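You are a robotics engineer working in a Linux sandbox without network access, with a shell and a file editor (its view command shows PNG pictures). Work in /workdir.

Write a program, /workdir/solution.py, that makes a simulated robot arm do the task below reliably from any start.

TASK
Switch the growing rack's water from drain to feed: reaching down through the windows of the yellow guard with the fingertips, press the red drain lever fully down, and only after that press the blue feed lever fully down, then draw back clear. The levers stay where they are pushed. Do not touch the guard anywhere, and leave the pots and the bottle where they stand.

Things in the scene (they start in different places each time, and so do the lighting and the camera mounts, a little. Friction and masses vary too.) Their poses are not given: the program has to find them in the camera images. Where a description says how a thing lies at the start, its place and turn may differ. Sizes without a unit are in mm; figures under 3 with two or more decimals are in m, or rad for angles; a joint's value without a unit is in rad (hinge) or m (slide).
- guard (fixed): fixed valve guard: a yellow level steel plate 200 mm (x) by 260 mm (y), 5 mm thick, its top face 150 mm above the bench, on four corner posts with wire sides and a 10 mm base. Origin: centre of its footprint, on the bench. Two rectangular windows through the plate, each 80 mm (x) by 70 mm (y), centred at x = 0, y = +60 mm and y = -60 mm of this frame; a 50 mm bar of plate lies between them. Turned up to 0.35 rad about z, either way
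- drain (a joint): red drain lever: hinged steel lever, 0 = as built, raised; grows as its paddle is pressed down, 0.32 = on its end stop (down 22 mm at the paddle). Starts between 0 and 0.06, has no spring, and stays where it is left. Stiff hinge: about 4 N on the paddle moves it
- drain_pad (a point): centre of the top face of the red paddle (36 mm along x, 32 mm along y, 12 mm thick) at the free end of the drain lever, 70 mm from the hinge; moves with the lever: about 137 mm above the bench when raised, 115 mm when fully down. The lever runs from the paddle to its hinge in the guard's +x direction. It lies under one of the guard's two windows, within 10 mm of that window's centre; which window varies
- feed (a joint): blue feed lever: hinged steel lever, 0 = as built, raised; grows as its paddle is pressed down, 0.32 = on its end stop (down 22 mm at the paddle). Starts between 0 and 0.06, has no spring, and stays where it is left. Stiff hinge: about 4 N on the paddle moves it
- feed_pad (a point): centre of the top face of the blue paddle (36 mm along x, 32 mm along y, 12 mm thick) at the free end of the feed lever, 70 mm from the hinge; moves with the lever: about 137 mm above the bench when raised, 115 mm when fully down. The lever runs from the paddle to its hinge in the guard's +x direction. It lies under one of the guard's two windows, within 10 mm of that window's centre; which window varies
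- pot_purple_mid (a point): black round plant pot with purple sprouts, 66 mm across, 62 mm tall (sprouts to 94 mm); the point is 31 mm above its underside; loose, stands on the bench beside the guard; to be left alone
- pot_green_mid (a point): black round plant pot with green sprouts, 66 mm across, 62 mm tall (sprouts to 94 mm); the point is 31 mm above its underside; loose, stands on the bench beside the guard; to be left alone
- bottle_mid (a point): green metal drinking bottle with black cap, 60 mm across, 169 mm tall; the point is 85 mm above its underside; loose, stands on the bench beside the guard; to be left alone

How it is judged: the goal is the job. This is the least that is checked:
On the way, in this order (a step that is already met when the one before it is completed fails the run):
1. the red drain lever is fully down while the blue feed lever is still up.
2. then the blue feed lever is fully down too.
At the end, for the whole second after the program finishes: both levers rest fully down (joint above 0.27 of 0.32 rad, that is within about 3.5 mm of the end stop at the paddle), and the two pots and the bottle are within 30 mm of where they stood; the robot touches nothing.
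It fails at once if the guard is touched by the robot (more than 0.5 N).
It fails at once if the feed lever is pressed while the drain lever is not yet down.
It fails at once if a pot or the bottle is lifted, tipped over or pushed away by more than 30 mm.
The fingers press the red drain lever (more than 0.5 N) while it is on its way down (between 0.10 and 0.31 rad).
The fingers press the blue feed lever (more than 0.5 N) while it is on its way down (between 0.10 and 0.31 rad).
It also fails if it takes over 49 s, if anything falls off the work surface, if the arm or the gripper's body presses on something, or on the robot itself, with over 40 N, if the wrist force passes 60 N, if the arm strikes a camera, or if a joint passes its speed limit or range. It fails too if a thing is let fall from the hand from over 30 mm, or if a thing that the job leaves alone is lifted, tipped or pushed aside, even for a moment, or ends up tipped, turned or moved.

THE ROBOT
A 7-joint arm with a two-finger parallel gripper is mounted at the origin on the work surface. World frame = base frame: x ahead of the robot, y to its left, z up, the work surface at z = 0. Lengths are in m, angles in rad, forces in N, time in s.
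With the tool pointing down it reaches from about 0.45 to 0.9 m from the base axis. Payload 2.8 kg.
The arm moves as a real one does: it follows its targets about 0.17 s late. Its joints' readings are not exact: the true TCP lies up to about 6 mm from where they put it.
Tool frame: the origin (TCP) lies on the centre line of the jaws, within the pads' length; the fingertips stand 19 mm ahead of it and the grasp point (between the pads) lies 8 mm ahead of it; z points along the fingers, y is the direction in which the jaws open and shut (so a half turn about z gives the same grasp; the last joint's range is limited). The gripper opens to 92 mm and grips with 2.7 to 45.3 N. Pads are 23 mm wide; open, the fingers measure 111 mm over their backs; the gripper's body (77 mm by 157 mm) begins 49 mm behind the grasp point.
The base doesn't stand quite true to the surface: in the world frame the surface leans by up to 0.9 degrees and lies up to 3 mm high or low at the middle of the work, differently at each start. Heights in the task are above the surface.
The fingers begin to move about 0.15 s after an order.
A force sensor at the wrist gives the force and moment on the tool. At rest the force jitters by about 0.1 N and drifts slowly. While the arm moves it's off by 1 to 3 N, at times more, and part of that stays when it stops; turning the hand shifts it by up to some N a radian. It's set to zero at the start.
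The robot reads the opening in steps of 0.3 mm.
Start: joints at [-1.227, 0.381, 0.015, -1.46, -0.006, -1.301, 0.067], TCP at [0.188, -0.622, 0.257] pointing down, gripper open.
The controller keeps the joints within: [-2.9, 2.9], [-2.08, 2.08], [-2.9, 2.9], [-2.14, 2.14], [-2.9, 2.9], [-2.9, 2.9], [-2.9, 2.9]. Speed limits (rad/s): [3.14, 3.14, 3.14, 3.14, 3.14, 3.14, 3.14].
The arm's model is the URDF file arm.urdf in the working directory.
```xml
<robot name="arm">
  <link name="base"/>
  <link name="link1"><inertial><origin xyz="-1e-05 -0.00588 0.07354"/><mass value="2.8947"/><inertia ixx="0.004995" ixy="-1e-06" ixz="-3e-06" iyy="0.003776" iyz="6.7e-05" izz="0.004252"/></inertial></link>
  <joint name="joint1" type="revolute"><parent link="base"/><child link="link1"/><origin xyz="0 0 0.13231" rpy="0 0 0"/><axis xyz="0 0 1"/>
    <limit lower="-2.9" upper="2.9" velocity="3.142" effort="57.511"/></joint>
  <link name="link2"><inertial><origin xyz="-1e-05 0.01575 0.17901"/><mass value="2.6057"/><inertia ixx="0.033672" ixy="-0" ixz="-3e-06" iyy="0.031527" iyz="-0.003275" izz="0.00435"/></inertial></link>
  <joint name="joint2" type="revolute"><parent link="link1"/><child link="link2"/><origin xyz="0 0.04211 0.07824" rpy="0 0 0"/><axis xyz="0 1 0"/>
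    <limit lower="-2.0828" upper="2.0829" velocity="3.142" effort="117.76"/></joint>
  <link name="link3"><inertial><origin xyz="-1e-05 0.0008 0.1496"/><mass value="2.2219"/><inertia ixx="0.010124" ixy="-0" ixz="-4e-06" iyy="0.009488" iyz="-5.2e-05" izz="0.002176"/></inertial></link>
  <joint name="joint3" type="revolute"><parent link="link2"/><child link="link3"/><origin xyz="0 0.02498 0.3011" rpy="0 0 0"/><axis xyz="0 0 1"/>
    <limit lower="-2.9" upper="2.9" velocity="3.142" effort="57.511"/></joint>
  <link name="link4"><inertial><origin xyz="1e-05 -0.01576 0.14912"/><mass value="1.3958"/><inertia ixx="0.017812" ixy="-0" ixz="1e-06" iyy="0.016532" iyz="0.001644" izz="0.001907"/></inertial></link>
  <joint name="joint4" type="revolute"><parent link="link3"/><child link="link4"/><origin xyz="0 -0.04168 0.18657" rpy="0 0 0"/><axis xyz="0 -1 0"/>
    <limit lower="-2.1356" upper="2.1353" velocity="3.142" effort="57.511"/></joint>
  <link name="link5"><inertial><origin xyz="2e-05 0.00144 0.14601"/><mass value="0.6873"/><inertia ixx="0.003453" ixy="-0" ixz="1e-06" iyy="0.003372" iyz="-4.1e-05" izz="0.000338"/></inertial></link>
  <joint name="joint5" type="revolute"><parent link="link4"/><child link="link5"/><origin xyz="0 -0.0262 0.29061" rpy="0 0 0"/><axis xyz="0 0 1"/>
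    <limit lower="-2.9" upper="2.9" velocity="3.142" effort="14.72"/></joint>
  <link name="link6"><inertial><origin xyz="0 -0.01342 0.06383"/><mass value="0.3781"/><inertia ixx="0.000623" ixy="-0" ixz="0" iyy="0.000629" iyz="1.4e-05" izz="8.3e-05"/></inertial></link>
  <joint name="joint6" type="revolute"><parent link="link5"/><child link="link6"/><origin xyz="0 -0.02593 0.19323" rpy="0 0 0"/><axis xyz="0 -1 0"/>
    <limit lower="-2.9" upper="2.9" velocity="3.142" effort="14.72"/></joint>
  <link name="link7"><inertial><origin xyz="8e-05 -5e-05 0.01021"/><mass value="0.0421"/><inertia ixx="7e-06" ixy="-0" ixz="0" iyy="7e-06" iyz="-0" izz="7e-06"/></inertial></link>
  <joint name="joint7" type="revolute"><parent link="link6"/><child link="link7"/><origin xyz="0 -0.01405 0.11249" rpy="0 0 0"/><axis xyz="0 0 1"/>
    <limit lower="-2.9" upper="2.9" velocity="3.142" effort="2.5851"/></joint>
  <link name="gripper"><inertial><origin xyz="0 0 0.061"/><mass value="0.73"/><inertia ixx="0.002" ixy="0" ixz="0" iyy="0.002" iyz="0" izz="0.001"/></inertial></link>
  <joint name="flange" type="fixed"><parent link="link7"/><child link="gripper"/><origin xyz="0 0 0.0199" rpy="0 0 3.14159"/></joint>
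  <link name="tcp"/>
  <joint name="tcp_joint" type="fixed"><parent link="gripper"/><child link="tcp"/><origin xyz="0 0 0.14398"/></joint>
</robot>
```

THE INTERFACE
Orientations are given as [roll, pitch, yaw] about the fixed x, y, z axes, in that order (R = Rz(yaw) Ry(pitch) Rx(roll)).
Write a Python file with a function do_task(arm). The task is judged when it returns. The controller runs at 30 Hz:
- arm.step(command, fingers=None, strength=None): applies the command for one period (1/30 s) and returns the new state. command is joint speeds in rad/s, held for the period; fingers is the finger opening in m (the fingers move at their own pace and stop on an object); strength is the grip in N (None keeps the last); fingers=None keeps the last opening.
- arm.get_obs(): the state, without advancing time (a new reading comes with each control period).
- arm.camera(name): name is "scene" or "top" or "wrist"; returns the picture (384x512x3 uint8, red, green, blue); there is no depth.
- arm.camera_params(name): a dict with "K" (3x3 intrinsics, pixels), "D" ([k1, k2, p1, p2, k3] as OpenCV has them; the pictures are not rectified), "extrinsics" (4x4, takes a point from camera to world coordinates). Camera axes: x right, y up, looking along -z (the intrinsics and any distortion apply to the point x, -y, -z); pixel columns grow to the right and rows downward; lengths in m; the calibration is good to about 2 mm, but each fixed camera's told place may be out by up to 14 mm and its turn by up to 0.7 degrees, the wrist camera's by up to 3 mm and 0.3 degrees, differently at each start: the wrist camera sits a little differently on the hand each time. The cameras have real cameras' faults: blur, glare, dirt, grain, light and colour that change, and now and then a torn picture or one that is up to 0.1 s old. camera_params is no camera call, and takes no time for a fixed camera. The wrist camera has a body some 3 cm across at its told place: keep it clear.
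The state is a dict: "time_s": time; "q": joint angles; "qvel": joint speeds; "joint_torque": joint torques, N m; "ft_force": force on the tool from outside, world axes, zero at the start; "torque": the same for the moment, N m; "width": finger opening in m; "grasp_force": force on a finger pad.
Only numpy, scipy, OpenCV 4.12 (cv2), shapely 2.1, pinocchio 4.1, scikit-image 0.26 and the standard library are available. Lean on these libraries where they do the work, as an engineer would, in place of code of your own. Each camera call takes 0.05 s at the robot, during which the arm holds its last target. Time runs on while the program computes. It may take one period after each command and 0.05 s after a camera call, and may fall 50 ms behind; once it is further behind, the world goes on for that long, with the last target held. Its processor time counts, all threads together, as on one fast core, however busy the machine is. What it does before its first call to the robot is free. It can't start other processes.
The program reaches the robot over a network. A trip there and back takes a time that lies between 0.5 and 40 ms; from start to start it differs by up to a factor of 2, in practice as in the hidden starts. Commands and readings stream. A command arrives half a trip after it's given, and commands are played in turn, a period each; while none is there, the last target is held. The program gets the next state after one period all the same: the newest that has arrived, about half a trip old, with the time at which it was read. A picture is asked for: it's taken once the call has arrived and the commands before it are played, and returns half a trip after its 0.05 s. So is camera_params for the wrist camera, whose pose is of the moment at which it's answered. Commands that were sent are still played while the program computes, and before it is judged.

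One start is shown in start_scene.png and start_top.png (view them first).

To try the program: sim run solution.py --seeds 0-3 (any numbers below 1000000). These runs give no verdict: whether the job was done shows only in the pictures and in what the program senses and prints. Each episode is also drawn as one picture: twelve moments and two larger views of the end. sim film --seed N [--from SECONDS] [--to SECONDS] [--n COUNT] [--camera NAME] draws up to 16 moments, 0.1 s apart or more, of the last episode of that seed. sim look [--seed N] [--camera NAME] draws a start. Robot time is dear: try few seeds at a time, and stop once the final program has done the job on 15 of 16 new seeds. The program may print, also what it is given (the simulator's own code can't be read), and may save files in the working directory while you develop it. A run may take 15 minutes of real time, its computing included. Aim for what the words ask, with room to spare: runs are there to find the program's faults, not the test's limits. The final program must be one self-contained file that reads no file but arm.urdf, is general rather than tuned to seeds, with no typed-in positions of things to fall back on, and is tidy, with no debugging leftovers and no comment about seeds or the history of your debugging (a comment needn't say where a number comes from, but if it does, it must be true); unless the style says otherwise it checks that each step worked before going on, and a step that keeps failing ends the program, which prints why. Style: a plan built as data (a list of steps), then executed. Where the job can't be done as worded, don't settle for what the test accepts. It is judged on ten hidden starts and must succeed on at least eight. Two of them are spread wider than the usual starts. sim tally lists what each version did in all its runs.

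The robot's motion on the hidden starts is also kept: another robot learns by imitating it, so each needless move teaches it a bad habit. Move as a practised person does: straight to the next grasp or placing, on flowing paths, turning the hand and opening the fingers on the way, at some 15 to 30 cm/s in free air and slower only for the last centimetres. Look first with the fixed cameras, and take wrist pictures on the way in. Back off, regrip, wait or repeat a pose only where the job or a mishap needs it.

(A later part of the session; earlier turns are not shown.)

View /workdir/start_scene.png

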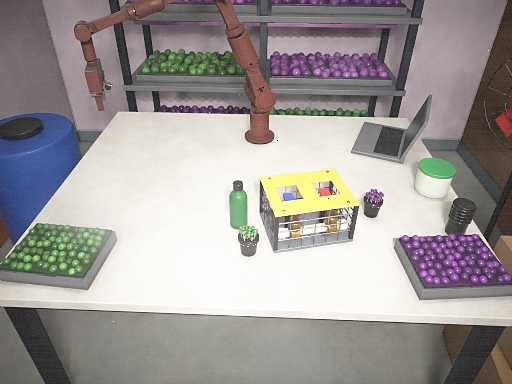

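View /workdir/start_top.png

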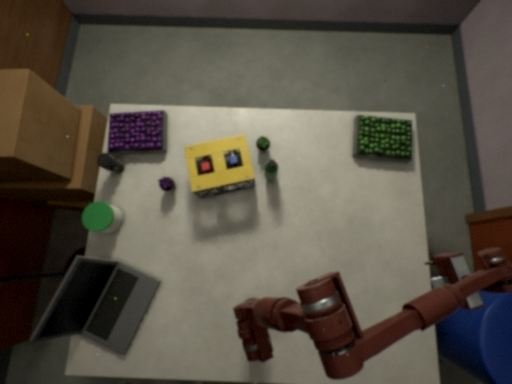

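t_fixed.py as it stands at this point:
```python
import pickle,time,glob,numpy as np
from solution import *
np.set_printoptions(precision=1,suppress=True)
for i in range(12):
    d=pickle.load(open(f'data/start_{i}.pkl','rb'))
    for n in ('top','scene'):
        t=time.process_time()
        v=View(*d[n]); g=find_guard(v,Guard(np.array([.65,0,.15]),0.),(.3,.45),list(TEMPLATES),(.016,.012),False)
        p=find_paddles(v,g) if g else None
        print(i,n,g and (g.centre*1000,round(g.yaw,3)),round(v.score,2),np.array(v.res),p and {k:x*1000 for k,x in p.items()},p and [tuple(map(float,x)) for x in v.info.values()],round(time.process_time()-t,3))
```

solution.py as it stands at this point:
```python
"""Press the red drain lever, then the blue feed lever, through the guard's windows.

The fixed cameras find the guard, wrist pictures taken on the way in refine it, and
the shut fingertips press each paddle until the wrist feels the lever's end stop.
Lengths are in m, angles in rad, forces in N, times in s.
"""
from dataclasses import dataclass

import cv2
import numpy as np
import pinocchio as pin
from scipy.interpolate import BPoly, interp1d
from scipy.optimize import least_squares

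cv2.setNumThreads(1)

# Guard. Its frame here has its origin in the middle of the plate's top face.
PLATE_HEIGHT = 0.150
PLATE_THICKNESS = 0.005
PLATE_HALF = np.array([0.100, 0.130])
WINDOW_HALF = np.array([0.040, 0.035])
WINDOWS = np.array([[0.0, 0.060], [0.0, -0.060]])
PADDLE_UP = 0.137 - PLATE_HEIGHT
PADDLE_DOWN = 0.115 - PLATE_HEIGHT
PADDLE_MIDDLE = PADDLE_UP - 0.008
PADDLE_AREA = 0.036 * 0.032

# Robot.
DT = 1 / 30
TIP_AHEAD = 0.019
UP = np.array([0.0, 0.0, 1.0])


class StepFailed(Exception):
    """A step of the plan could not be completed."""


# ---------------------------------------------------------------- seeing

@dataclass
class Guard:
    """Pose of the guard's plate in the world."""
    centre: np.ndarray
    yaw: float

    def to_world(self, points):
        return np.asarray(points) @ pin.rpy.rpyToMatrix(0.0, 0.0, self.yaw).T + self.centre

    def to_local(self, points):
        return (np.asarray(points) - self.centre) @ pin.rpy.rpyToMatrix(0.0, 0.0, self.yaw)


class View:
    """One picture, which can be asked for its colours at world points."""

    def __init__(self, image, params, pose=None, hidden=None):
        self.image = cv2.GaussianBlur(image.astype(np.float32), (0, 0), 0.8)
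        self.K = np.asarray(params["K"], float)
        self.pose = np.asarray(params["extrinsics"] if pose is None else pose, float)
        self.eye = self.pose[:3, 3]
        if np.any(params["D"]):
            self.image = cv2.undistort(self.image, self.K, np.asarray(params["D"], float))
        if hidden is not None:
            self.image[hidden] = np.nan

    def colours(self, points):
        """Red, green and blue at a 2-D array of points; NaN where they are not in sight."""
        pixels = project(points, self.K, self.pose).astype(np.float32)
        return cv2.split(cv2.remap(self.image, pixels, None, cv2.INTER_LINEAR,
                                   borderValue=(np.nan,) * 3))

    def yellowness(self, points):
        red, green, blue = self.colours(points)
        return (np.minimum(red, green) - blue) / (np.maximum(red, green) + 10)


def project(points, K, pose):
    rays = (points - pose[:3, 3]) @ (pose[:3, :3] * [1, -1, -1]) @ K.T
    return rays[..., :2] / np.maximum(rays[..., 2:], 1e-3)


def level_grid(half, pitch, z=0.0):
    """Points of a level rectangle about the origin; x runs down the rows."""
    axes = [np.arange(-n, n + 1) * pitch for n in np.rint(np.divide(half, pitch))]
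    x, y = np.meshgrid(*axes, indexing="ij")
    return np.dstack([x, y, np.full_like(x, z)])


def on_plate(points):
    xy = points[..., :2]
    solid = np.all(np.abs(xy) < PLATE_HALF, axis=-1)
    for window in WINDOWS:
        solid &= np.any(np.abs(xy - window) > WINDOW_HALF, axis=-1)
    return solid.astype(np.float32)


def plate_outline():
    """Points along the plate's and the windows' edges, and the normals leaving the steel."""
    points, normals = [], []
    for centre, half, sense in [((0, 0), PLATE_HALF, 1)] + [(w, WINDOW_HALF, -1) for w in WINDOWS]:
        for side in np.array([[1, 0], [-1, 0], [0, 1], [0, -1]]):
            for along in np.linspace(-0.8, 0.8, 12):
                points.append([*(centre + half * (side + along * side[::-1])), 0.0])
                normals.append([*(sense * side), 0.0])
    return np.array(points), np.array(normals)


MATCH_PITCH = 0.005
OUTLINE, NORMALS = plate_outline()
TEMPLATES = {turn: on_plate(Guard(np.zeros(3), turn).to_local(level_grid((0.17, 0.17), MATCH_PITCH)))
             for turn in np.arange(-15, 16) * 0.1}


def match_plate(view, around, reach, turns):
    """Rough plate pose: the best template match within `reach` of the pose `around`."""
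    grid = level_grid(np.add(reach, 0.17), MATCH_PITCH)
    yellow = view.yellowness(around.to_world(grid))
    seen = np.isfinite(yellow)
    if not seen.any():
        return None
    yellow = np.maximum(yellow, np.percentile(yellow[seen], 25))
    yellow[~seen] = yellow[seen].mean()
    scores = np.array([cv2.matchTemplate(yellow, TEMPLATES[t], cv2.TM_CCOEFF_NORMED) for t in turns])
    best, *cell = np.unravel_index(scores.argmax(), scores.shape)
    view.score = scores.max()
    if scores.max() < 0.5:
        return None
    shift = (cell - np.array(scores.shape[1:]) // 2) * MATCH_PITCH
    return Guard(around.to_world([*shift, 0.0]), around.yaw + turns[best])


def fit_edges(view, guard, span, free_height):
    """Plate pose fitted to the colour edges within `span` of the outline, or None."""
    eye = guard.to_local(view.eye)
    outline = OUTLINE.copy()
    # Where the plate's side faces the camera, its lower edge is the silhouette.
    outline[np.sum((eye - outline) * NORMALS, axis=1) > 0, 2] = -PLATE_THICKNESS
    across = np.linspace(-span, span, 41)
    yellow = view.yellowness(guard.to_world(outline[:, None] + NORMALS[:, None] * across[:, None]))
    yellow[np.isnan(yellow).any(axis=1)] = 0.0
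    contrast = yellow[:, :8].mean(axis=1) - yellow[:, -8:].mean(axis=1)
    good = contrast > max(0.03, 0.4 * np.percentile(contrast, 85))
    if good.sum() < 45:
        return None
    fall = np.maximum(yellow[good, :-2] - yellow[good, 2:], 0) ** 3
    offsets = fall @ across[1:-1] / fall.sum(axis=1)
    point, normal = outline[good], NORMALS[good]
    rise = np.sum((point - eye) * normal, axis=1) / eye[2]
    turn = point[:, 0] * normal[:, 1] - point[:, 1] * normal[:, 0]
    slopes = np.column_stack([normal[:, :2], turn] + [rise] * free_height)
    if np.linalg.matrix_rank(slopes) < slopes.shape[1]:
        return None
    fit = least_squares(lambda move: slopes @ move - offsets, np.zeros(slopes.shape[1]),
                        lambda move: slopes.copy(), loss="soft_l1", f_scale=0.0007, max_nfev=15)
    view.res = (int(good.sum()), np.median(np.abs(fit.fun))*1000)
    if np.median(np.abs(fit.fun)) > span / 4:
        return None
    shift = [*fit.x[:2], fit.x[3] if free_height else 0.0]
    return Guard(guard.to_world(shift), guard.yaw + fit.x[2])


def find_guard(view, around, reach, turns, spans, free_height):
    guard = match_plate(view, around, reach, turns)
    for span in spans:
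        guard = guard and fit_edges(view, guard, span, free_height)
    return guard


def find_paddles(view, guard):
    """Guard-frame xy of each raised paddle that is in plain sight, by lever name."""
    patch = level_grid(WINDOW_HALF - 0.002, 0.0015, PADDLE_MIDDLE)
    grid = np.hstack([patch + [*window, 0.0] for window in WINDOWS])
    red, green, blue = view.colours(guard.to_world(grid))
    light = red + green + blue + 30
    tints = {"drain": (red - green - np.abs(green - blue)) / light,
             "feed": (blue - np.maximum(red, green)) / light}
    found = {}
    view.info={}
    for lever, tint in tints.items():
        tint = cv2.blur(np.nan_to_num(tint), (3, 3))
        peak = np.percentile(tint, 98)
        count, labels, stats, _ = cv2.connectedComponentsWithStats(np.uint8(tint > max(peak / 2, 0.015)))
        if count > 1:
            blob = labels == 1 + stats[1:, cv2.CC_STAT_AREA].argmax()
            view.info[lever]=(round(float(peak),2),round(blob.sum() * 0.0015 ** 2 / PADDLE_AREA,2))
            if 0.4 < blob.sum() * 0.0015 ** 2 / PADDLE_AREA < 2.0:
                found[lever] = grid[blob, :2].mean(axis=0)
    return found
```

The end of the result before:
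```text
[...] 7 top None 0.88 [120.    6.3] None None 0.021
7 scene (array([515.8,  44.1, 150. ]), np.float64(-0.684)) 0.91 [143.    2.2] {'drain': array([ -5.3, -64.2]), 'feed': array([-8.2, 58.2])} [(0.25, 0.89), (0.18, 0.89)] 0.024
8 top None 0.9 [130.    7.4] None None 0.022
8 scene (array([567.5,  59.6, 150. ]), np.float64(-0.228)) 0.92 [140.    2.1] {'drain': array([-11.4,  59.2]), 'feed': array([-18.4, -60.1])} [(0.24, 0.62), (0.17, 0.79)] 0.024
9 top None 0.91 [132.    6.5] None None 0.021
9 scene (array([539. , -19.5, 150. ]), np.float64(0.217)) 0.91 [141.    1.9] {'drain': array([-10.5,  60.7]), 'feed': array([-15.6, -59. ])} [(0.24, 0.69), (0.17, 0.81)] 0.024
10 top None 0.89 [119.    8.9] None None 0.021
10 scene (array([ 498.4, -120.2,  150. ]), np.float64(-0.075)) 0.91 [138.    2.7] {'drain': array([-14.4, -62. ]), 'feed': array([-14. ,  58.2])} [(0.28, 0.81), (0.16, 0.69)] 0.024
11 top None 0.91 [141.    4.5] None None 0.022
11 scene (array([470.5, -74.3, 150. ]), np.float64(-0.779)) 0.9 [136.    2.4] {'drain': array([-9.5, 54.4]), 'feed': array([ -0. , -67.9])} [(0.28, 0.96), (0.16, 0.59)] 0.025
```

```bash
cd /workdir; ls; cat > t_rect.py <<'E'
import pickle,time,glob,numpy as np
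from solution import *
rows=[]
for i in (0,8,11):
    d=pickle.load(open(f'data/start_{i}.pkl','rb'));row=[]
    for n in ('top','scene'):
        v=View(*d[n]); g=match_plate(v,Guard(np.array([.65,0,.15]),0.),(.3,.45),list(TEMPLATES))
        grid=level_grid((.14,.16),.001);W=g.to_world(grid)
        im=np.dstack(v.colours(W));im=im/im.max()*255
        e=cv2.Canny(np.uint8(on_plate(grid)*255),50,100)>0
        y=v.yellowness(W);y=np.dstack([y/y.max()*255]*3)
        l=np.minimum(im[...,0],im[...,1])-im[...,2];l=np.dstack([l/l.max()*255]*3)
        for a in (im,y,l): a[e]=(0,255,255);row.append(a)
    rows.append(np.hstack(row))
cv2.imwrite('pics/rect.png',np.vstack(rows).clip(0,255).astype(np.uint8)[...,::-1])
E
python3 t_rect.py
```

View /workdir/pics/rect.png

```text
a.py
arm.urdf
data
pics
probe.py
solution.py
start_scene.png
start_top.png
t_fixed.py
```

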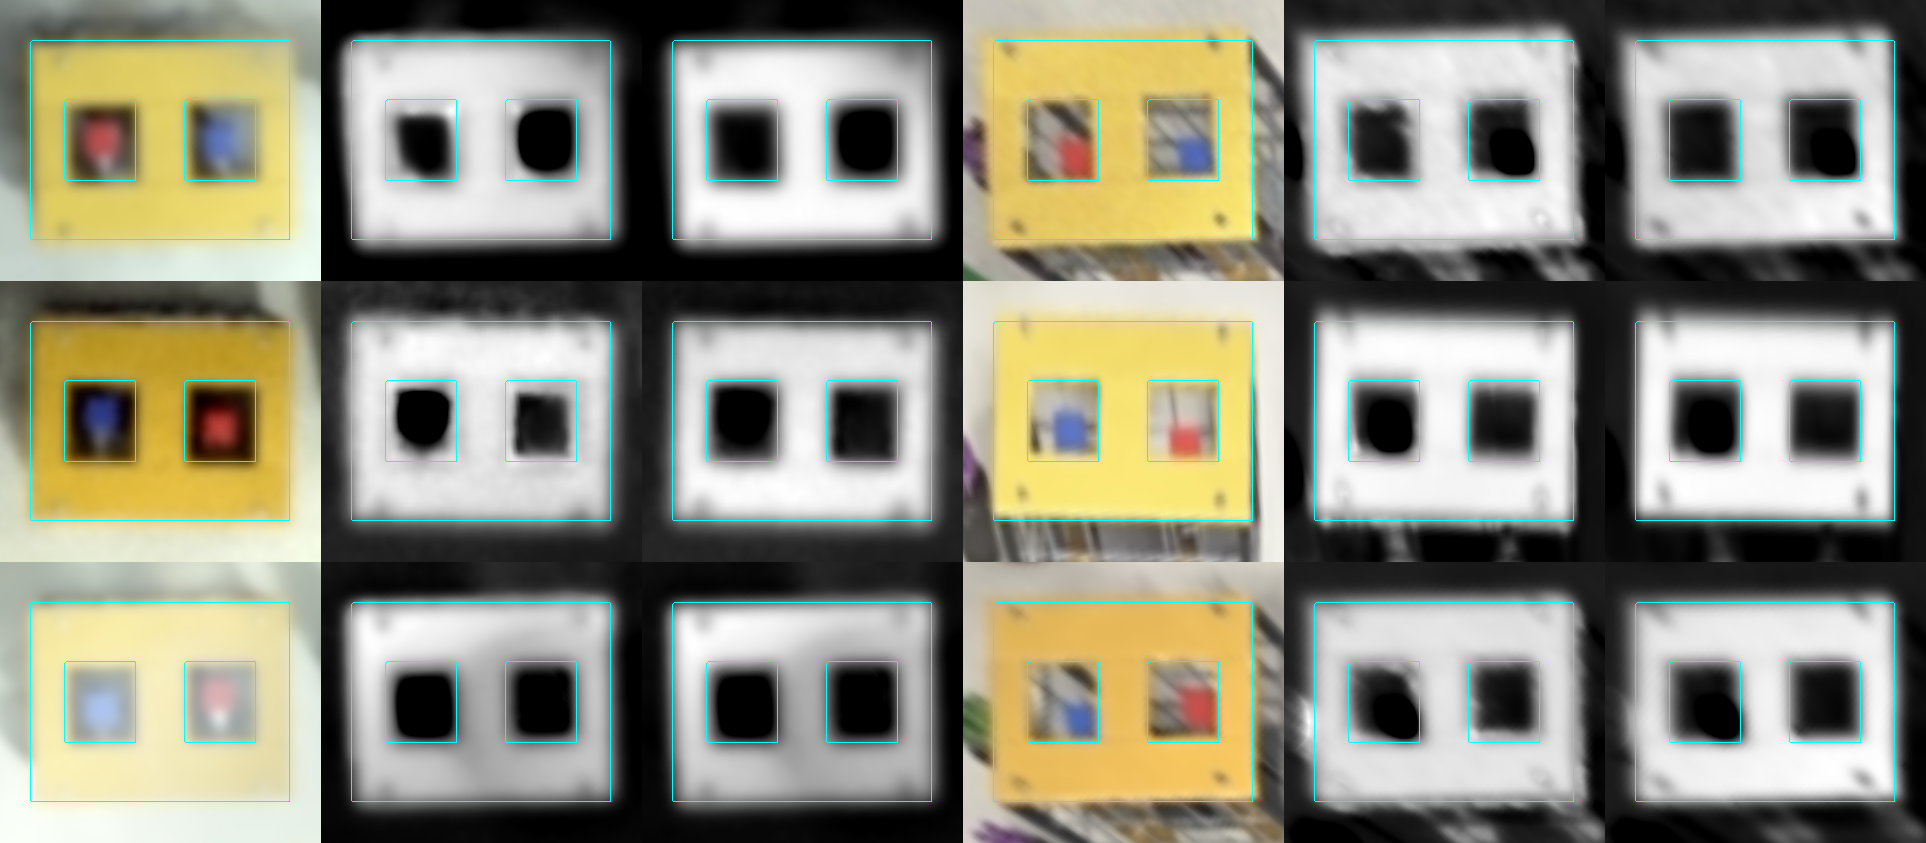

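```bash
cd /workdir; python3 - <<'E'
s=open('solution.py').read()
s=s.replace('''    def yellowness(self, points):
        red, green, blue = self.colours(points)
        return (np.minimum(red, green) - blue) / (np.maximum(red, green) + 10)
''','''    def yellowness(self, points):
        red, green, blue = self.colours(points)
        return np.maximum(np.minimum(red, green) - blue, 0)
''')
s=s.replace("    yellow = np.maximum(yellow, np.percentile(yellow[seen], 25))\n","")
s=s.replace("max(0.03, 0.4 *","max(3.0, 0.4 *")
s=s.replace("slopes = np.column_stack([normal[:, :2], turn] + [rise] * free_height)","bleed = np.ones(len(point))\n    slopes = np.column_stack([normal[:, :2], turn, bleed] + [rise] * free_height)")
s=s.replace("fit.x[3] if","fit.x[4] if")
s+='''

def hand_silhouette(shape, K, camera_in_tool):
    """The wrist picture's pixels that the shut fingers and the gripper's body cover."""
    mask = np.zeros(shape, np.uint8)
    signs = np.array([[1, 1, 1], [1, -1, 1], [-1, 1, 1], [-1, -1, 1]])
    for ends in HAND_SHAPES:
        corners = np.vstack([signs * end for end in ends])
        cv2.fillConvexPoly(mask, cv2.convexHull(np.int32(project(corners, K, camera_in_tool))), 1)
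    return mask > 0

HAND_SHAPES = [[(0.016, 0.016, 0.022), (0.018, 0.026, -0.041)],
               [(0.042, 0.082, -0.036), (0.042, 0.082, -0.090)]]
HAND_LENGTH = 0.295
WRIST_NEAREST = 0.44
JOINT_SPEED = 2.0
FREE_SPEED = 0.28
ACCELERATION = 0.7
PRESS_SPEED = 0.04
SEAT_SPEED = 0.015
GATE = 0.018
STOP_FORCE = 10.0

# ---------------------------------------------------------------- moving

class Robot:
    """The arm, steered by the place of its fingertips and the heading of its hand."""

    def __init__(self, arm):
        self.arm = arm
        self.model = pin.buildModelFromUrdf("arm.urdf")
        self.data = self.model.createData()
        self.frame = self.model.getFrameId("tcp")
        self.readings = [arm.get_obs()]
        self.q = np.array(self.readings[0]["q"])
        tool = self.tool_pose(self.q)
        self.tip = tool.act(UP * TIP_AHEAD)
        self.yaw = np.arctan2(tool.rotation[1, 0], tool.rotation[0, 0])
        self.wrist_params = arm.camera_params("wrist")
        self.camera_in_tool = tool.inverse().homogeneous @ self.wrist_params["extrinsics"]

    def tool_pose(self, q):
        pin.framesForwardKinematics(self.model, self.data, np.asarray(q))
        return self.data.oMf[self.frame].copy()

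    def measured_tip(self):
        return self.tool_pose(self.readings[-1]["q"]).act(UP * TIP_AHEAD)

    def force(self, periods=1):
        return np.mean([reading["ft_force"] for reading in self.readings[-periods:]], axis=0)

    def command(self, tip, yaw):
        """Send the shut fingertips to `tip` over one control period."""
        rotation = pin.rpy.rpyToMatrix(np.pi, 0.0, yaw)
        # Close to the base the hand leans a little, which keeps the elbow off its limit.
        radius = np.hypot(*tip[:2])
        lean = max(0.0, WRIST_NEAREST - radius) / HAND_LENGTH
        rotation = pin.exp3(np.cross(UP, tip) / radius * lean) @ rotation
        q = self.q.copy()
        for _ in range(3):
            tool = self.tool_pose(q)
            error = np.r_[tip - rotation[:, 2] * TIP_AHEAD - tool.translation,
                          pin.log3(rotation @ tool.rotation.T)]
            jacobian = pin.computeFrameJacobian(self.model, self.data, q, self.frame,
                                                pin.LOCAL_WORLD_ALIGNED)
            q[WORKING_JOINTS] += np.linalg.solve(jacobian[:, WORKING_JOINTS], error)
        speeds = (q - self.q) / DT
        if np.any(np.abs(q) > self.model.upperPositionLimit - 0.01) or np.abs(speeds).max() > JOINT_SPEED:
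            raise StepFailed(f"{tip.round(3)} is out of the arm's reach")
        self.q, self.tip, self.yaw = q, tip, yaw
        self.readings.append(self.arm.step(speeds, fingers=0.0, strength=20.0))

    def wrist_view(self):
        image = self.arm.camera("wrist")
        before, after = self.readings[-1], self.arm.get_obs()
        self.readings.append(after)
        share = np.interp(after["time_s"] - 0.05, [before["time_s"], after["time_s"]], [0, 1])
        tool = self.tool_pose(before["q"] + share * (after["q"] - before["q"]))
        hidden = hand_silhouette(image.shape[:2], self.wrist_params["K"], self.camera_in_tool)
        return View(image, self.wrist_params, tool.homogeneous @ self.camera_in_tool, hidden)

WORKING_JOINTS = [0, 1, 3, 4, 5, 6]


def line(start, end):
    return np.linspace(start, end, 40)


def arc(controls):
    """Bezier curve in cylindrical coordinates, so that it swings round the robot's base."""
    x, y, z = np.transpose(controls)
    polar = np.column_stack([np.hypot(x, y), np.arctan2(y, x), z])
    radius, bearing, z = BPoly(polar[:, None], [0, 1])(np.linspace(0, 1, 200)).T
    return np.column_stack([radius * np.cos(bearing), radius * np.sin(bearing), z])


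def pace(pieces, end_speed):
    """One point per control period along a path, and the distance left at each."""
    path = np.vstack(pieces)
    path = path[np.r_[True, np.linalg.norm(np.diff(path, axis=0), axis=1) > 1e-7]]
    gaps = np.linalg.norm(np.diff(path, axis=0), axis=1)
    gone = np.r_[0.0, gaps.cumsum()]
    bend = np.linalg.norm(np.gradient(np.gradient(path, gone, axis=0), gone, axis=0), axis=1)
    squared = np.minimum(FREE_SPEED ** 2, ACCELERATION / (bend + 1e-6))
    squared[[0, -1]] = 0.0, end_speed ** 2
    gain = 2 * ACCELERATION * gone
    squared = np.minimum.accumulate(squared - gain) + gain
    squared = np.minimum.accumulate((squared + gain)[::-1])[::-1] - gain
    speed = np.sqrt(np.maximum(squared, 0.0))
    times = np.r_[0.0, np.cumsum(2 * gaps / (speed[:-1] + speed[1:]))]
    ticks = np.linspace(0.0, times[-1], int(np.ceil(times[-1] / DT)) + 1)[1:]
    return interp1d(times, path, axis=0)(ticks), gone[-1] - np.interp(ticks, times, gone)


def ease(share):
    share = np.clip(share, 0.0, 1.0)
    return share * share * (3 - 2 * share)


class Job:
    def __init__(self, arm):
        self.arm = arm
        self.robot = Robot(arm)
        self.guard = None
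        self.paddles = {}
        self.sightings = []

    def survey(self):
        bench = Guard(np.array([0.65, 0.0, PLATE_HEIGHT]), 0.0)
        guards = []
        for name in ("scene", "top"):
            view = View(self.arm.camera(name), self.arm.camera_params(name))
            guard = find_guard(view, bench, (0.35, 0.45), list(TEMPLATES), (0.018, 0.018), False)
            guards.append(guard)
            self.paddles = find_paddles(view, guard)
            print(name, guard, self.paddles)
        self.guard = Guard(np.mean([g.centre for g in guards], axis=0), np.mean([g.yaw for g in guards]))

    def glance(self):
        view = self.robot.wrist_view()
        guard = find_guard(view, self.guard, 0.05, [0.0], (0.012, 0.006), True)
        print("wrist", guard, view.score, getattr(view,'res',None), guard and find_paddles(view, guard), getattr(view,'info',None))
        if guard:
            self.sightings.append(guard)
            self.guard = guard

    def aim(self, lever, height):
        paddle = self.paddles[lever]
        window = WINDOWS[int(paddle[1] < 0)]
        return self.guard.to_world([*(window + np.clip(paddle - window - [0.003, 0], -0.006, 0.006)), height])

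    def reach(self, lever, height, glances):
        robot = self.robot
        start, start_yaw = robot.tip, robot.yaw
        goal = self.aim(lever, PADDLE_UP + 0.008)
        plate = self.guard.centre[2]
        out = np.r_[start[:2], max(start[2], plate + GATE)]
        gate = self.aim(lever, GATE)
        over = self.aim(lever, height)
        if glances:
            swing = arc([out, over, over, gate])
        else:
            swing = arc([out, np.r_[start[:2], plate + height], over, gate])
        points, left = pace([line(start, out), swing, line(gate, goal)], PRESS_SPEED)
        glances = list(glances)
        shift = np.zeros(3)
        for i, (point, distance) in enumerate(zip(points, left)):
            if glances and distance < glances[0]:
                glances.pop(0)
                self.glance()
                if not glances and not self.sightings:
                    raise StepFailed("no wrist")
            shift += 0.25 * (self.aim(lever, PADDLE_UP + 0.008) - goal - shift)
            yaw = start_yaw + (self.guard.yaw - start_yaw) * ease(1.5 * i / len(points))
            robot.command(point + shift, robot.yaw + 0.25 * (yaw - robot.yaw))

    def press(self, lever):
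        robot = self.robot
        rest = robot.force(4)
        stop = self.guard.centre[2] + PADDLE_DOWN + 0.003
        while (robot.force() - rest)[2] < STOP_FORCE:
            if robot.tip[2] < stop - 0.014:
                raise StepFailed("no stop")
            speed = np.interp(robot.tip[2] - stop, [0.0, 0.008], [SEAT_SPEED, PRESS_SPEED])
            robot.command(robot.tip - UP * speed * DT, robot.yaw)
        print(lever, self.guard.to_local(robot.measured_tip()), self.guard.to_local(robot.tip))

    def withdraw(self):
        robot = self.robot
        points, _ = pace([line(robot.tip, np.r_[robot.tip[:2], self.guard.centre[2] + 0.09])], 0.0)
        for point in points:
            robot.command(point, robot.yaw)


PLAN = [
    (Job.survey, {}),
    (Job.reach, {"lever": "drain", "height": 0.12, "glances": (0.26, 0.14, 0.07)}),
    (Job.press, {"lever": "drain"}),
    (Job.reach, {"lever": "feed", "height": 0.06, "glances": ()}),
    (Job.press, {"lever": "feed"}),
    (Job.withdraw, {}),
]


def do_task(arm):
    job = Job(arm)
    for step, arguments in PLAN:
        try:
            step(job, **arguments)
        except StepFailed as reason:
            print(f"Stopped at {step.__name__} {arguments}: {reason}")
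            return
'''
open('solution.py','w').write(s)
E
cat > wrap.txt <<'E'


import pickle, time as _time
_do = do_task
class _Log:
    def __init__(s, arm): s.a=arm; s.ev=[]
    def step(s,c,**k):
        o=s.a.step(c,**k); s.ev.append(('step',np.array(c),o)); return o
    def get_obs(s):
        o=s.a.get_obs(); s.ev.append(('obs',None,o)); return o
    def camera(s,n):
        i=s.a.camera(n); s.ev.append(('cam',n,i)); return i
    def camera_params(s,n):
        p=s.a.camera_params(n); s.ev.append(('par',n,p)); return p
def do_task(arm):
    np.set_printoptions(precision=4,suppress=True,legacy='1.25')
    L=_Log(arm)
    try:
        _do(L)
        for _ in range(12): L.step(np.zeros(7))
        L.camera('wrist'); L.get_obs(); L.camera_params('wrist'); L.camera('scene')
    finally:
        k=_time.time_ns(); print('LOG',k)
        pickle.dump(L.ev,open(f'data/r_{k}.pkl','wb'))
E
cat > dev.sh <<'E'
cat ${2:-solution.py} wrap.txt > dev.py
sim run dev.py --seeds $1 | tee out.txt
awk '/^seed/{s=$2+0} /LOG/{system("mv data/r_"$2".pkl data/run_"s".pkl")}' out.txt
E
python3 t_fixed.py
cat > fake.py <<'E'
import pickle,numpy as np,solution as S
np.set_printoptions(precision=3,suppress=True)
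class A:
    def __init__(s,i): s.d=pickle.load(open(f'data/start_{i}.pkl','rb')); s.q=s.d['obs']['q'].copy(); s.t=0;s.Q=[]
    def get_obs(s): return dict(s.d['obs'],q=s.q.copy(),time_s=s.t)
    def step(s,c,**k): s.q+=c/30;s.t+=1/30;s.Q.append(s.q.copy());return s.get_obs()
    def camera(s,n): return s.d[n][0]
    def camera_params(s,n): return s.d[n][1]
for i in (0,2,11):
    a=A(i);j=S.Job(a);j.survey();j.sightings=[1];j.glance=lambda:print('glance',a.t,j.robot.tip-j.aim('drain',0))
    for k in (1,3):
        S.PLAN[k][0](j,**S.PLAN[k][1]);print(a.t)
    Q=np.array(a.Q);print(Q.min(0),Q.max(0),np.abs(np.diff(Q,axis=0)).max(0)*30)
E
python3 fake.py
```

```text
0 top (array([599.8, -89.6, 150. ]), np.float64(-0.676)) 0.93 [144.    0.5] {'drain': array([ -1.7, -60.8]), 'feed': array([ 3. , 59.1])} [(0.25, 1.21), (0.14, 1.01)] 0.024
0 scene (array([557.9, -87.8, 150. ]), np.float64(-0.661)) 0.92 [144.    1.4] {'drain': array([ -1.5, -63.5]), 'feed': array([ 0.5, 59.2])} [(0.27, 0.85), (0.18, 0.73)] 0.023
1 top (array([521.9,  35.2, 150. ]), np.float64(0.249)) 0.93 [144.    0.7] {'drain': array([  0.3, -57.7]), 'feed': array([-2.2, 61.4])} [(0.29, 1.1), (0.22, 1.25)] 0.018
1 scene (array([551. ,  16.3, 150. ]), np.float64(0.263)) 0.93 [143.    0.9] {'drain': array([ -7.5, -58. ]), 'feed': array([-11.2,  61.4])} [(0.25, 0.67), (0.17, 0.77)] 0.017
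2 top (array([440.2,  41.3, 150. ]), np.float64(0.05)) 0.93 [144.    0.8] {'drain': array([ -4.6, -60.1]), 'feed': array([ 0.3, 61.4])} [(0.25, 1.26), (0.19, 1.29)] 0.016
2 scene (array([433.1,  49.8, 150. ]), np.float64(0.074)) 0.92 [144.    0.7] {'drain': array([-12.3, -59.3]), 'feed': array([-12.4,  60.1])} [(0.26, 0.81), (0.13, 0.6)] 0.017
3 top (array([ 449.5, -169.5,  150. ]), np.float64(-0.021)) 0.92 [144.    0.6] {'drain': array([  2.9, -59.2]), 'feed': array([-6.8, 60.7])} [(0.26, 1.43), (0.18, 1.11)] 0.016
3 scene (array([ 465.2, -159.8,  150. ]), np.float64(-0.013)) 0.92 [144.    1.4] {'drain': array([ -8.8, -60.5]), 'feed': array([-14.8,  58.9])} [(0.25, 0.73), (0.16, 0.62)] 0.016
4 top (array([564.9,  21.2, 150. ]), np.float64(0.101)) 0.91 [144.    1.2] {'drain': array([ -1.1, -58.3]), 'feed': array([ 0.2, 59.6])} [(0.21, 1.5), (0.12, 0.77)] 0.016
4 scene (array([545.6,  18.2, 150. ]), np.float64(0.114)) 0.93 [144.    1.8] {'drain': array([ -5.5, -61.6]), 'feed': array([-8.3, 61.3])} [(0.27, 0.78), (0.16, 0.7)] 0.017
scene Guard(centre=array([ 0.558, -0.088,  0.15 ]), yaw=np.float64(-0.6603602183673107)) {'drain': array([-0.002, -0.063]), 'feed': array([0.001, 0.059])}
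Traceback (most recent call last):
  File "/workdir/t_fixed.py", line 10, in <module>
    print(i,n,g and (g.centre*1000,round(g.yaw,3)),round(v.score,2),np.array(v.res),p and {k:x*1000 for k,x in p.items()},p and [tuple(map(float,x)) for x in v.info.values()],round(time.process_time()-t,3))
                                                                             ^^^^^
AttributeError: 'View' object has no attribute 'res'
Traceback (most recent call last):
  File "/workdir/fake.py", line 10, in <module>
    a=A(i);j=S.Job(a);j.survey();j.sightings=[1];j.glance=lambda:print('glance',a.t,j.robot.tip-j.aim('drain',0))
                      ~~~~~~~~^^
  File "/workdir/solution.py", line 323, in survey
    self.paddles = find_paddles(view, guard)
                   ~~~~~~~~~~~~^^^^^^^^^^^^^
  File "/workdir/solution.py", line 173, in find_paddles
    red, green, blue = view.colours(guard.to_world(grid))
                                    ^^^^^^^^^^^^^^
AttributeError: 'NoneType' object has no attribute 'to_world'
```

```bash
cd /workdir; python3 - <<'E'
s=open('solution.py').read()
s=s.replace("cv2.TM_CCOEFF_NORMED","cv2.TM_CCOEFF")
s=s.replace('''    view.score = scores.max()
    if scores.max() < 0.5:
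''','''    template = TEMPLATES[turns[best]]
    patch = yellow[cell[0]:, cell[1]:][:len(template), :len(template)]
    view.score = cv2.matchTemplate(patch, template, cv2.TM_CCOEFF_NORMED).item()
    if view.score < 0.5:
''')
open('solution.py','w').write(s)
E
python3 t_fixed.py; python3 fake.py
```

```text
0 top (array([599.8, -89.6, 150. ]), np.float64(-0.676)) 0.93 [144.    0.5] {'drain': array([ -1.7, -60.8]), 'feed': array([ 3. , 59.1])} [(0.25, 1.21), (0.14, 1.01)] 0.028
0 scene (array([557.9, -87.8, 150. ]), np.float64(-0.661)) 0.92 [144.    1.4] {'drain': array([ -1.5, -63.5]), 'feed': array([ 0.5, 59.2])} [(0.27, 0.85), (0.18, 0.73)] 0.018
1 top (array([521.9,  35.2, 150. ]), np.float64(0.249)) 0.93 [144.    0.7] {'drain': array([  0.3, -57.7]), 'feed': array([-2.2, 61.4])} [(0.29, 1.1), (0.22, 1.25)] 0.017
1 scene (array([551. ,  16.3, 150. ]), np.float64(0.263)) 0.93 [143.    0.9] {'drain': array([ -7.5, -58. ]), 'feed': array([-11.2,  61.4])} [(0.25, 0.67), (0.17, 0.77)] 0.016
2 top (array([440.2,  41.3, 150. ]), np.float64(0.05)) 0.93 [144.    0.8] {'drain': array([ -4.6, -60.1]), 'feed': array([ 0.3, 61.4])} [(0.25, 1.26), (0.19, 1.29)] 0.016
2 scene (array([433.1,  49.8, 150. ]), np.float64(0.074)) 0.92 [144.    0.7] {'drain': array([-12.3, -59.3]), 'feed': array([-12.4,  60.1])} [(0.26, 0.81), (0.13, 0.6)] 0.017
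3 top (array([ 449.5, -169.5,  150. ]), np.float64(-0.023)) 0.91 [144.    0.6] {'drain': array([  2.9, -59.1]), 'feed': array([-7. , 60.7])} [(0.26, 1.44), (0.18, 1.12)] 0.017
3 scene (array([ 465.3, -159.9,  150. ]), np.float64(-0.021)) 0.9 [143.    1.3] {'drain': array([ -8.5, -60.5]), 'feed': array([-15.2,  58.8])} [(0.25, 0.72), (0.16, 0.63)] 0.017
4 top (array([564.9,  21.2, 150. ]), np.float64(0.101)) 0.91 [144.    1.2] {'drain': array([ -1.1, -58.3]), 'feed': array([ 0.2, 59.6])} [(0.21, 1.5), (0.12, 0.77)] 0.016
4 scene (array([545.6,  18.2, 150. ]), np.float64(0.114)) 0.93 [144.    1.8] {'drain': array([ -5.5, -61.6]), 'feed': array([-8.3, 61.3])} [(0.27, 0.78), (0.16, 0.7)] 0.017
5 top (array([604.6, -49.7, 150. ]), np.float64(-0.37)) 0.92 [144.    0.8] {'drain': array([-7. , 60.3]), 'feed': array([ -5.6, -58.6])} [(0.18, 1.17), (0.16, 1.22)] 0.016
5 scene (array([603. , -57.7, 150. ]), np.float64(-0.341)) 0.93 [143.    0.5] {'drain': array([-12.6,  60.3]), 'feed': array([-12.2, -62.8])} [(0.28, 1.03), (0.18, 1.08)] 0.016
6 top (array([549.7, -83.3, 150. ]), np.float64(-0.22)) 0.93 [144.    0.9] {'drain': array([ 9.6, 56.8]), 'feed': array([  2.6, -60.4])} [(0.31, 1.42), (0.22, 1.41)] 0.016
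6 scene (array([556.2, -85.1, 150. ]), np.float64(-0.214)) 0.94 [144.    0.4] {'drain': array([-4.6, 57.9]), 'feed': array([ -6.8, -61.5])} [(0.26, 0.73), (0.16, 0.69)] 0.017
7 top (array([534.6,  32.3, 150. ]), np.float64(-0.69)) 0.93 [144.    0.5] {'drain': array([  3.7, -57.7]), 'feed': array([-3.9, 59.4])} [(0.28, 1.43), (0.14, 0.93)] 0.016
7 scene (array([514.4,  44.5, 150. ]), np.float64(-0.69)) 0.93 [144.    0.6] {'drain': array([ -3.7, -63.6]), 'feed': array([-7.2, 58.5])} [(0.26, 0.88), (0.18, 0.9)] 0.016
8 top (array([538.3,  56.5, 150. ]), np.float64(-0.214)) 0.93 [144.    0.8] {'drain': array([ 5. , 59.7]), 'feed': array([ -6.1, -59.7])} [(0.31, 1.92), (0.22, 1.07)] 0.017
8 scene (array([564.6,  60.1, 150. ]), np.float64(-0.224)) 0.93 [144.    0.9] {'drain': array([-8.3, 59.2]), 'feed': array([-15.8, -59.9])} [(0.24, 0.63), (0.17, 0.79)] 0.017
9 top (array([551.7, -20.9, 150. ]), np.float64(0.215)) 0.94 [144.    0.5] {'drain': array([ 3.4, 61.8]), 'feed': array([ -6.4, -59.1])} [(0.19, 1.27), (0.11, 0.98)] 0.017
9 scene (array([537. , -19.6, 150. ]), np.float64(0.226)) 0.93 [144.    0.4] {'drain': array([-7.9, 60.4]), 'feed': array([-14.3, -59.1])} [(0.24, 0.7), (0.17, 0.81)] 0.017
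10 top (array([ 488.9, -134.8,  150. ]), np.float64(-0.093)) 0.93 [144.    0.9] {'drain': array([ -1.3, -59.8]), 'feed': array([-0.5, 59. ])} [(0.27, 1.54), (0.19, 1.43)] 0.017
10 scene (array([ 496.2, -121.1,  150. ]), np.float64(-0.079)) 0.93 [144.    0.4] {'drain': array([-12. , -61.1]), 'feed': array([-12. ,  59.2])} [(0.28, 0.81), (0.16, 0.67)] 0.018
11 top (array([461.8, -60. , 150. ]), np.float64(-0.775)) 0.92 [144.    0.7] {'drain': array([-4.4, 59.4]), 'feed': array([  7. , -58.7])} [(0.06, 0.79), (0.06, 1.11)] 0.017
11 scene (array([469.8, -74.2, 150. ]), np.float64(-0.78)) 0.93 [144.    0.7] {'drain': array([-8.8, 55. ]), 'feed': array([  0.4, -67.6])} [(0.28, 0.96), (0.16, 0.58)] 0.016
scene Guard(centre=array([ 0.558, -0.088,  0.15 ]), yaw=np.float64(-0.6603602183673107)) {'drain': array([-0.002, -0.063]), 'feed': array([0.001, 0.059])}
top Guard(centre=array([ 0.6 , -0.09,  0.15]), yaw=np.float64(-0.6752019605387967)) {'drain': array([-0.002, -0.061]), 'feed': array([0.003, 0.059])}
glance 1.8000000000000023 [-0.043 -0.177  0.107]
glance 2.233333333333335 [-0.008 -0.062  0.102]
glance 2.5666666666666673 [-0.    -0.005  0.068]
2.999999999999999
4.266666666666661
[-1.22   0.198  0.018 -1.818 -0.008 -1.301  0.073] [-0.017  0.387  0.018 -1.459 -0.004 -1.052  0.671] [0.487 0.299 0.    0.391 0.005 0.525 0.472]
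scene Guard(centre=array([0.433, 0.05 , 0.15 ]), yaw=np.float64(0.07317414221049466)) {'drain': array([-0.012, -0.059]), 'feed': array([-0.012,  0.06 ])}
top Guard(centre=array([0.44 , 0.041, 0.15 ]), yaw=np.float64(0.04825792589179762)) {'drain': array([-0.004, -0.06 ]), 'feed': array([0.   , 0.061])}
glance 2.066666666666669 [ 0.024 -0.181  0.106]
glance 2.500000000000001 [ 0.017 -0.061  0.102]
glance 2.833333333333333 [ 0.002 -0.005  0.068]
3.266666666666665
4.533333333333327
[-1.221 -0.033  0.018 -2.075 -0.007 -1.298 -0.34 ] [ 0.318  0.38   0.018 -1.464  0.002 -1.011  0.276] [0.636 0.253 0.    0.335 0.011 0.57  0.639]
scene Guard(centre=array([ 0.47 , -0.074,  0.15 ]), yaw=np.float64(-0.7793937489271824)) {'drain': array([-0.009,  0.055]), 'feed': array([ 0.   , -0.068])}
top Guard(centre=array([ 0.462, -0.06 ,  0.15 ]), yaw=np.float64(-0.7750103586438484)) {'drain': array([-0.004,  0.059]), 'feed': array([ 0.007, -0.059])}
glance 2.1333333333333355 [ 0.002 -0.185  0.106]
glance 2.5666666666666673 [ 0.008 -0.064  0.101]
glance 2.8999999999999995 [ 0.001 -0.005  0.068]
3.3333333333333313
4.599999999999993
[-1.22   0.022  0.018 -2.072 -0.007 -1.297  0.074] [ 0.024  0.382  0.018 -1.462 -0.    -1.011  0.821] [0.528 0.308 0.    0.342 0.006 0.548 0.524]
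```

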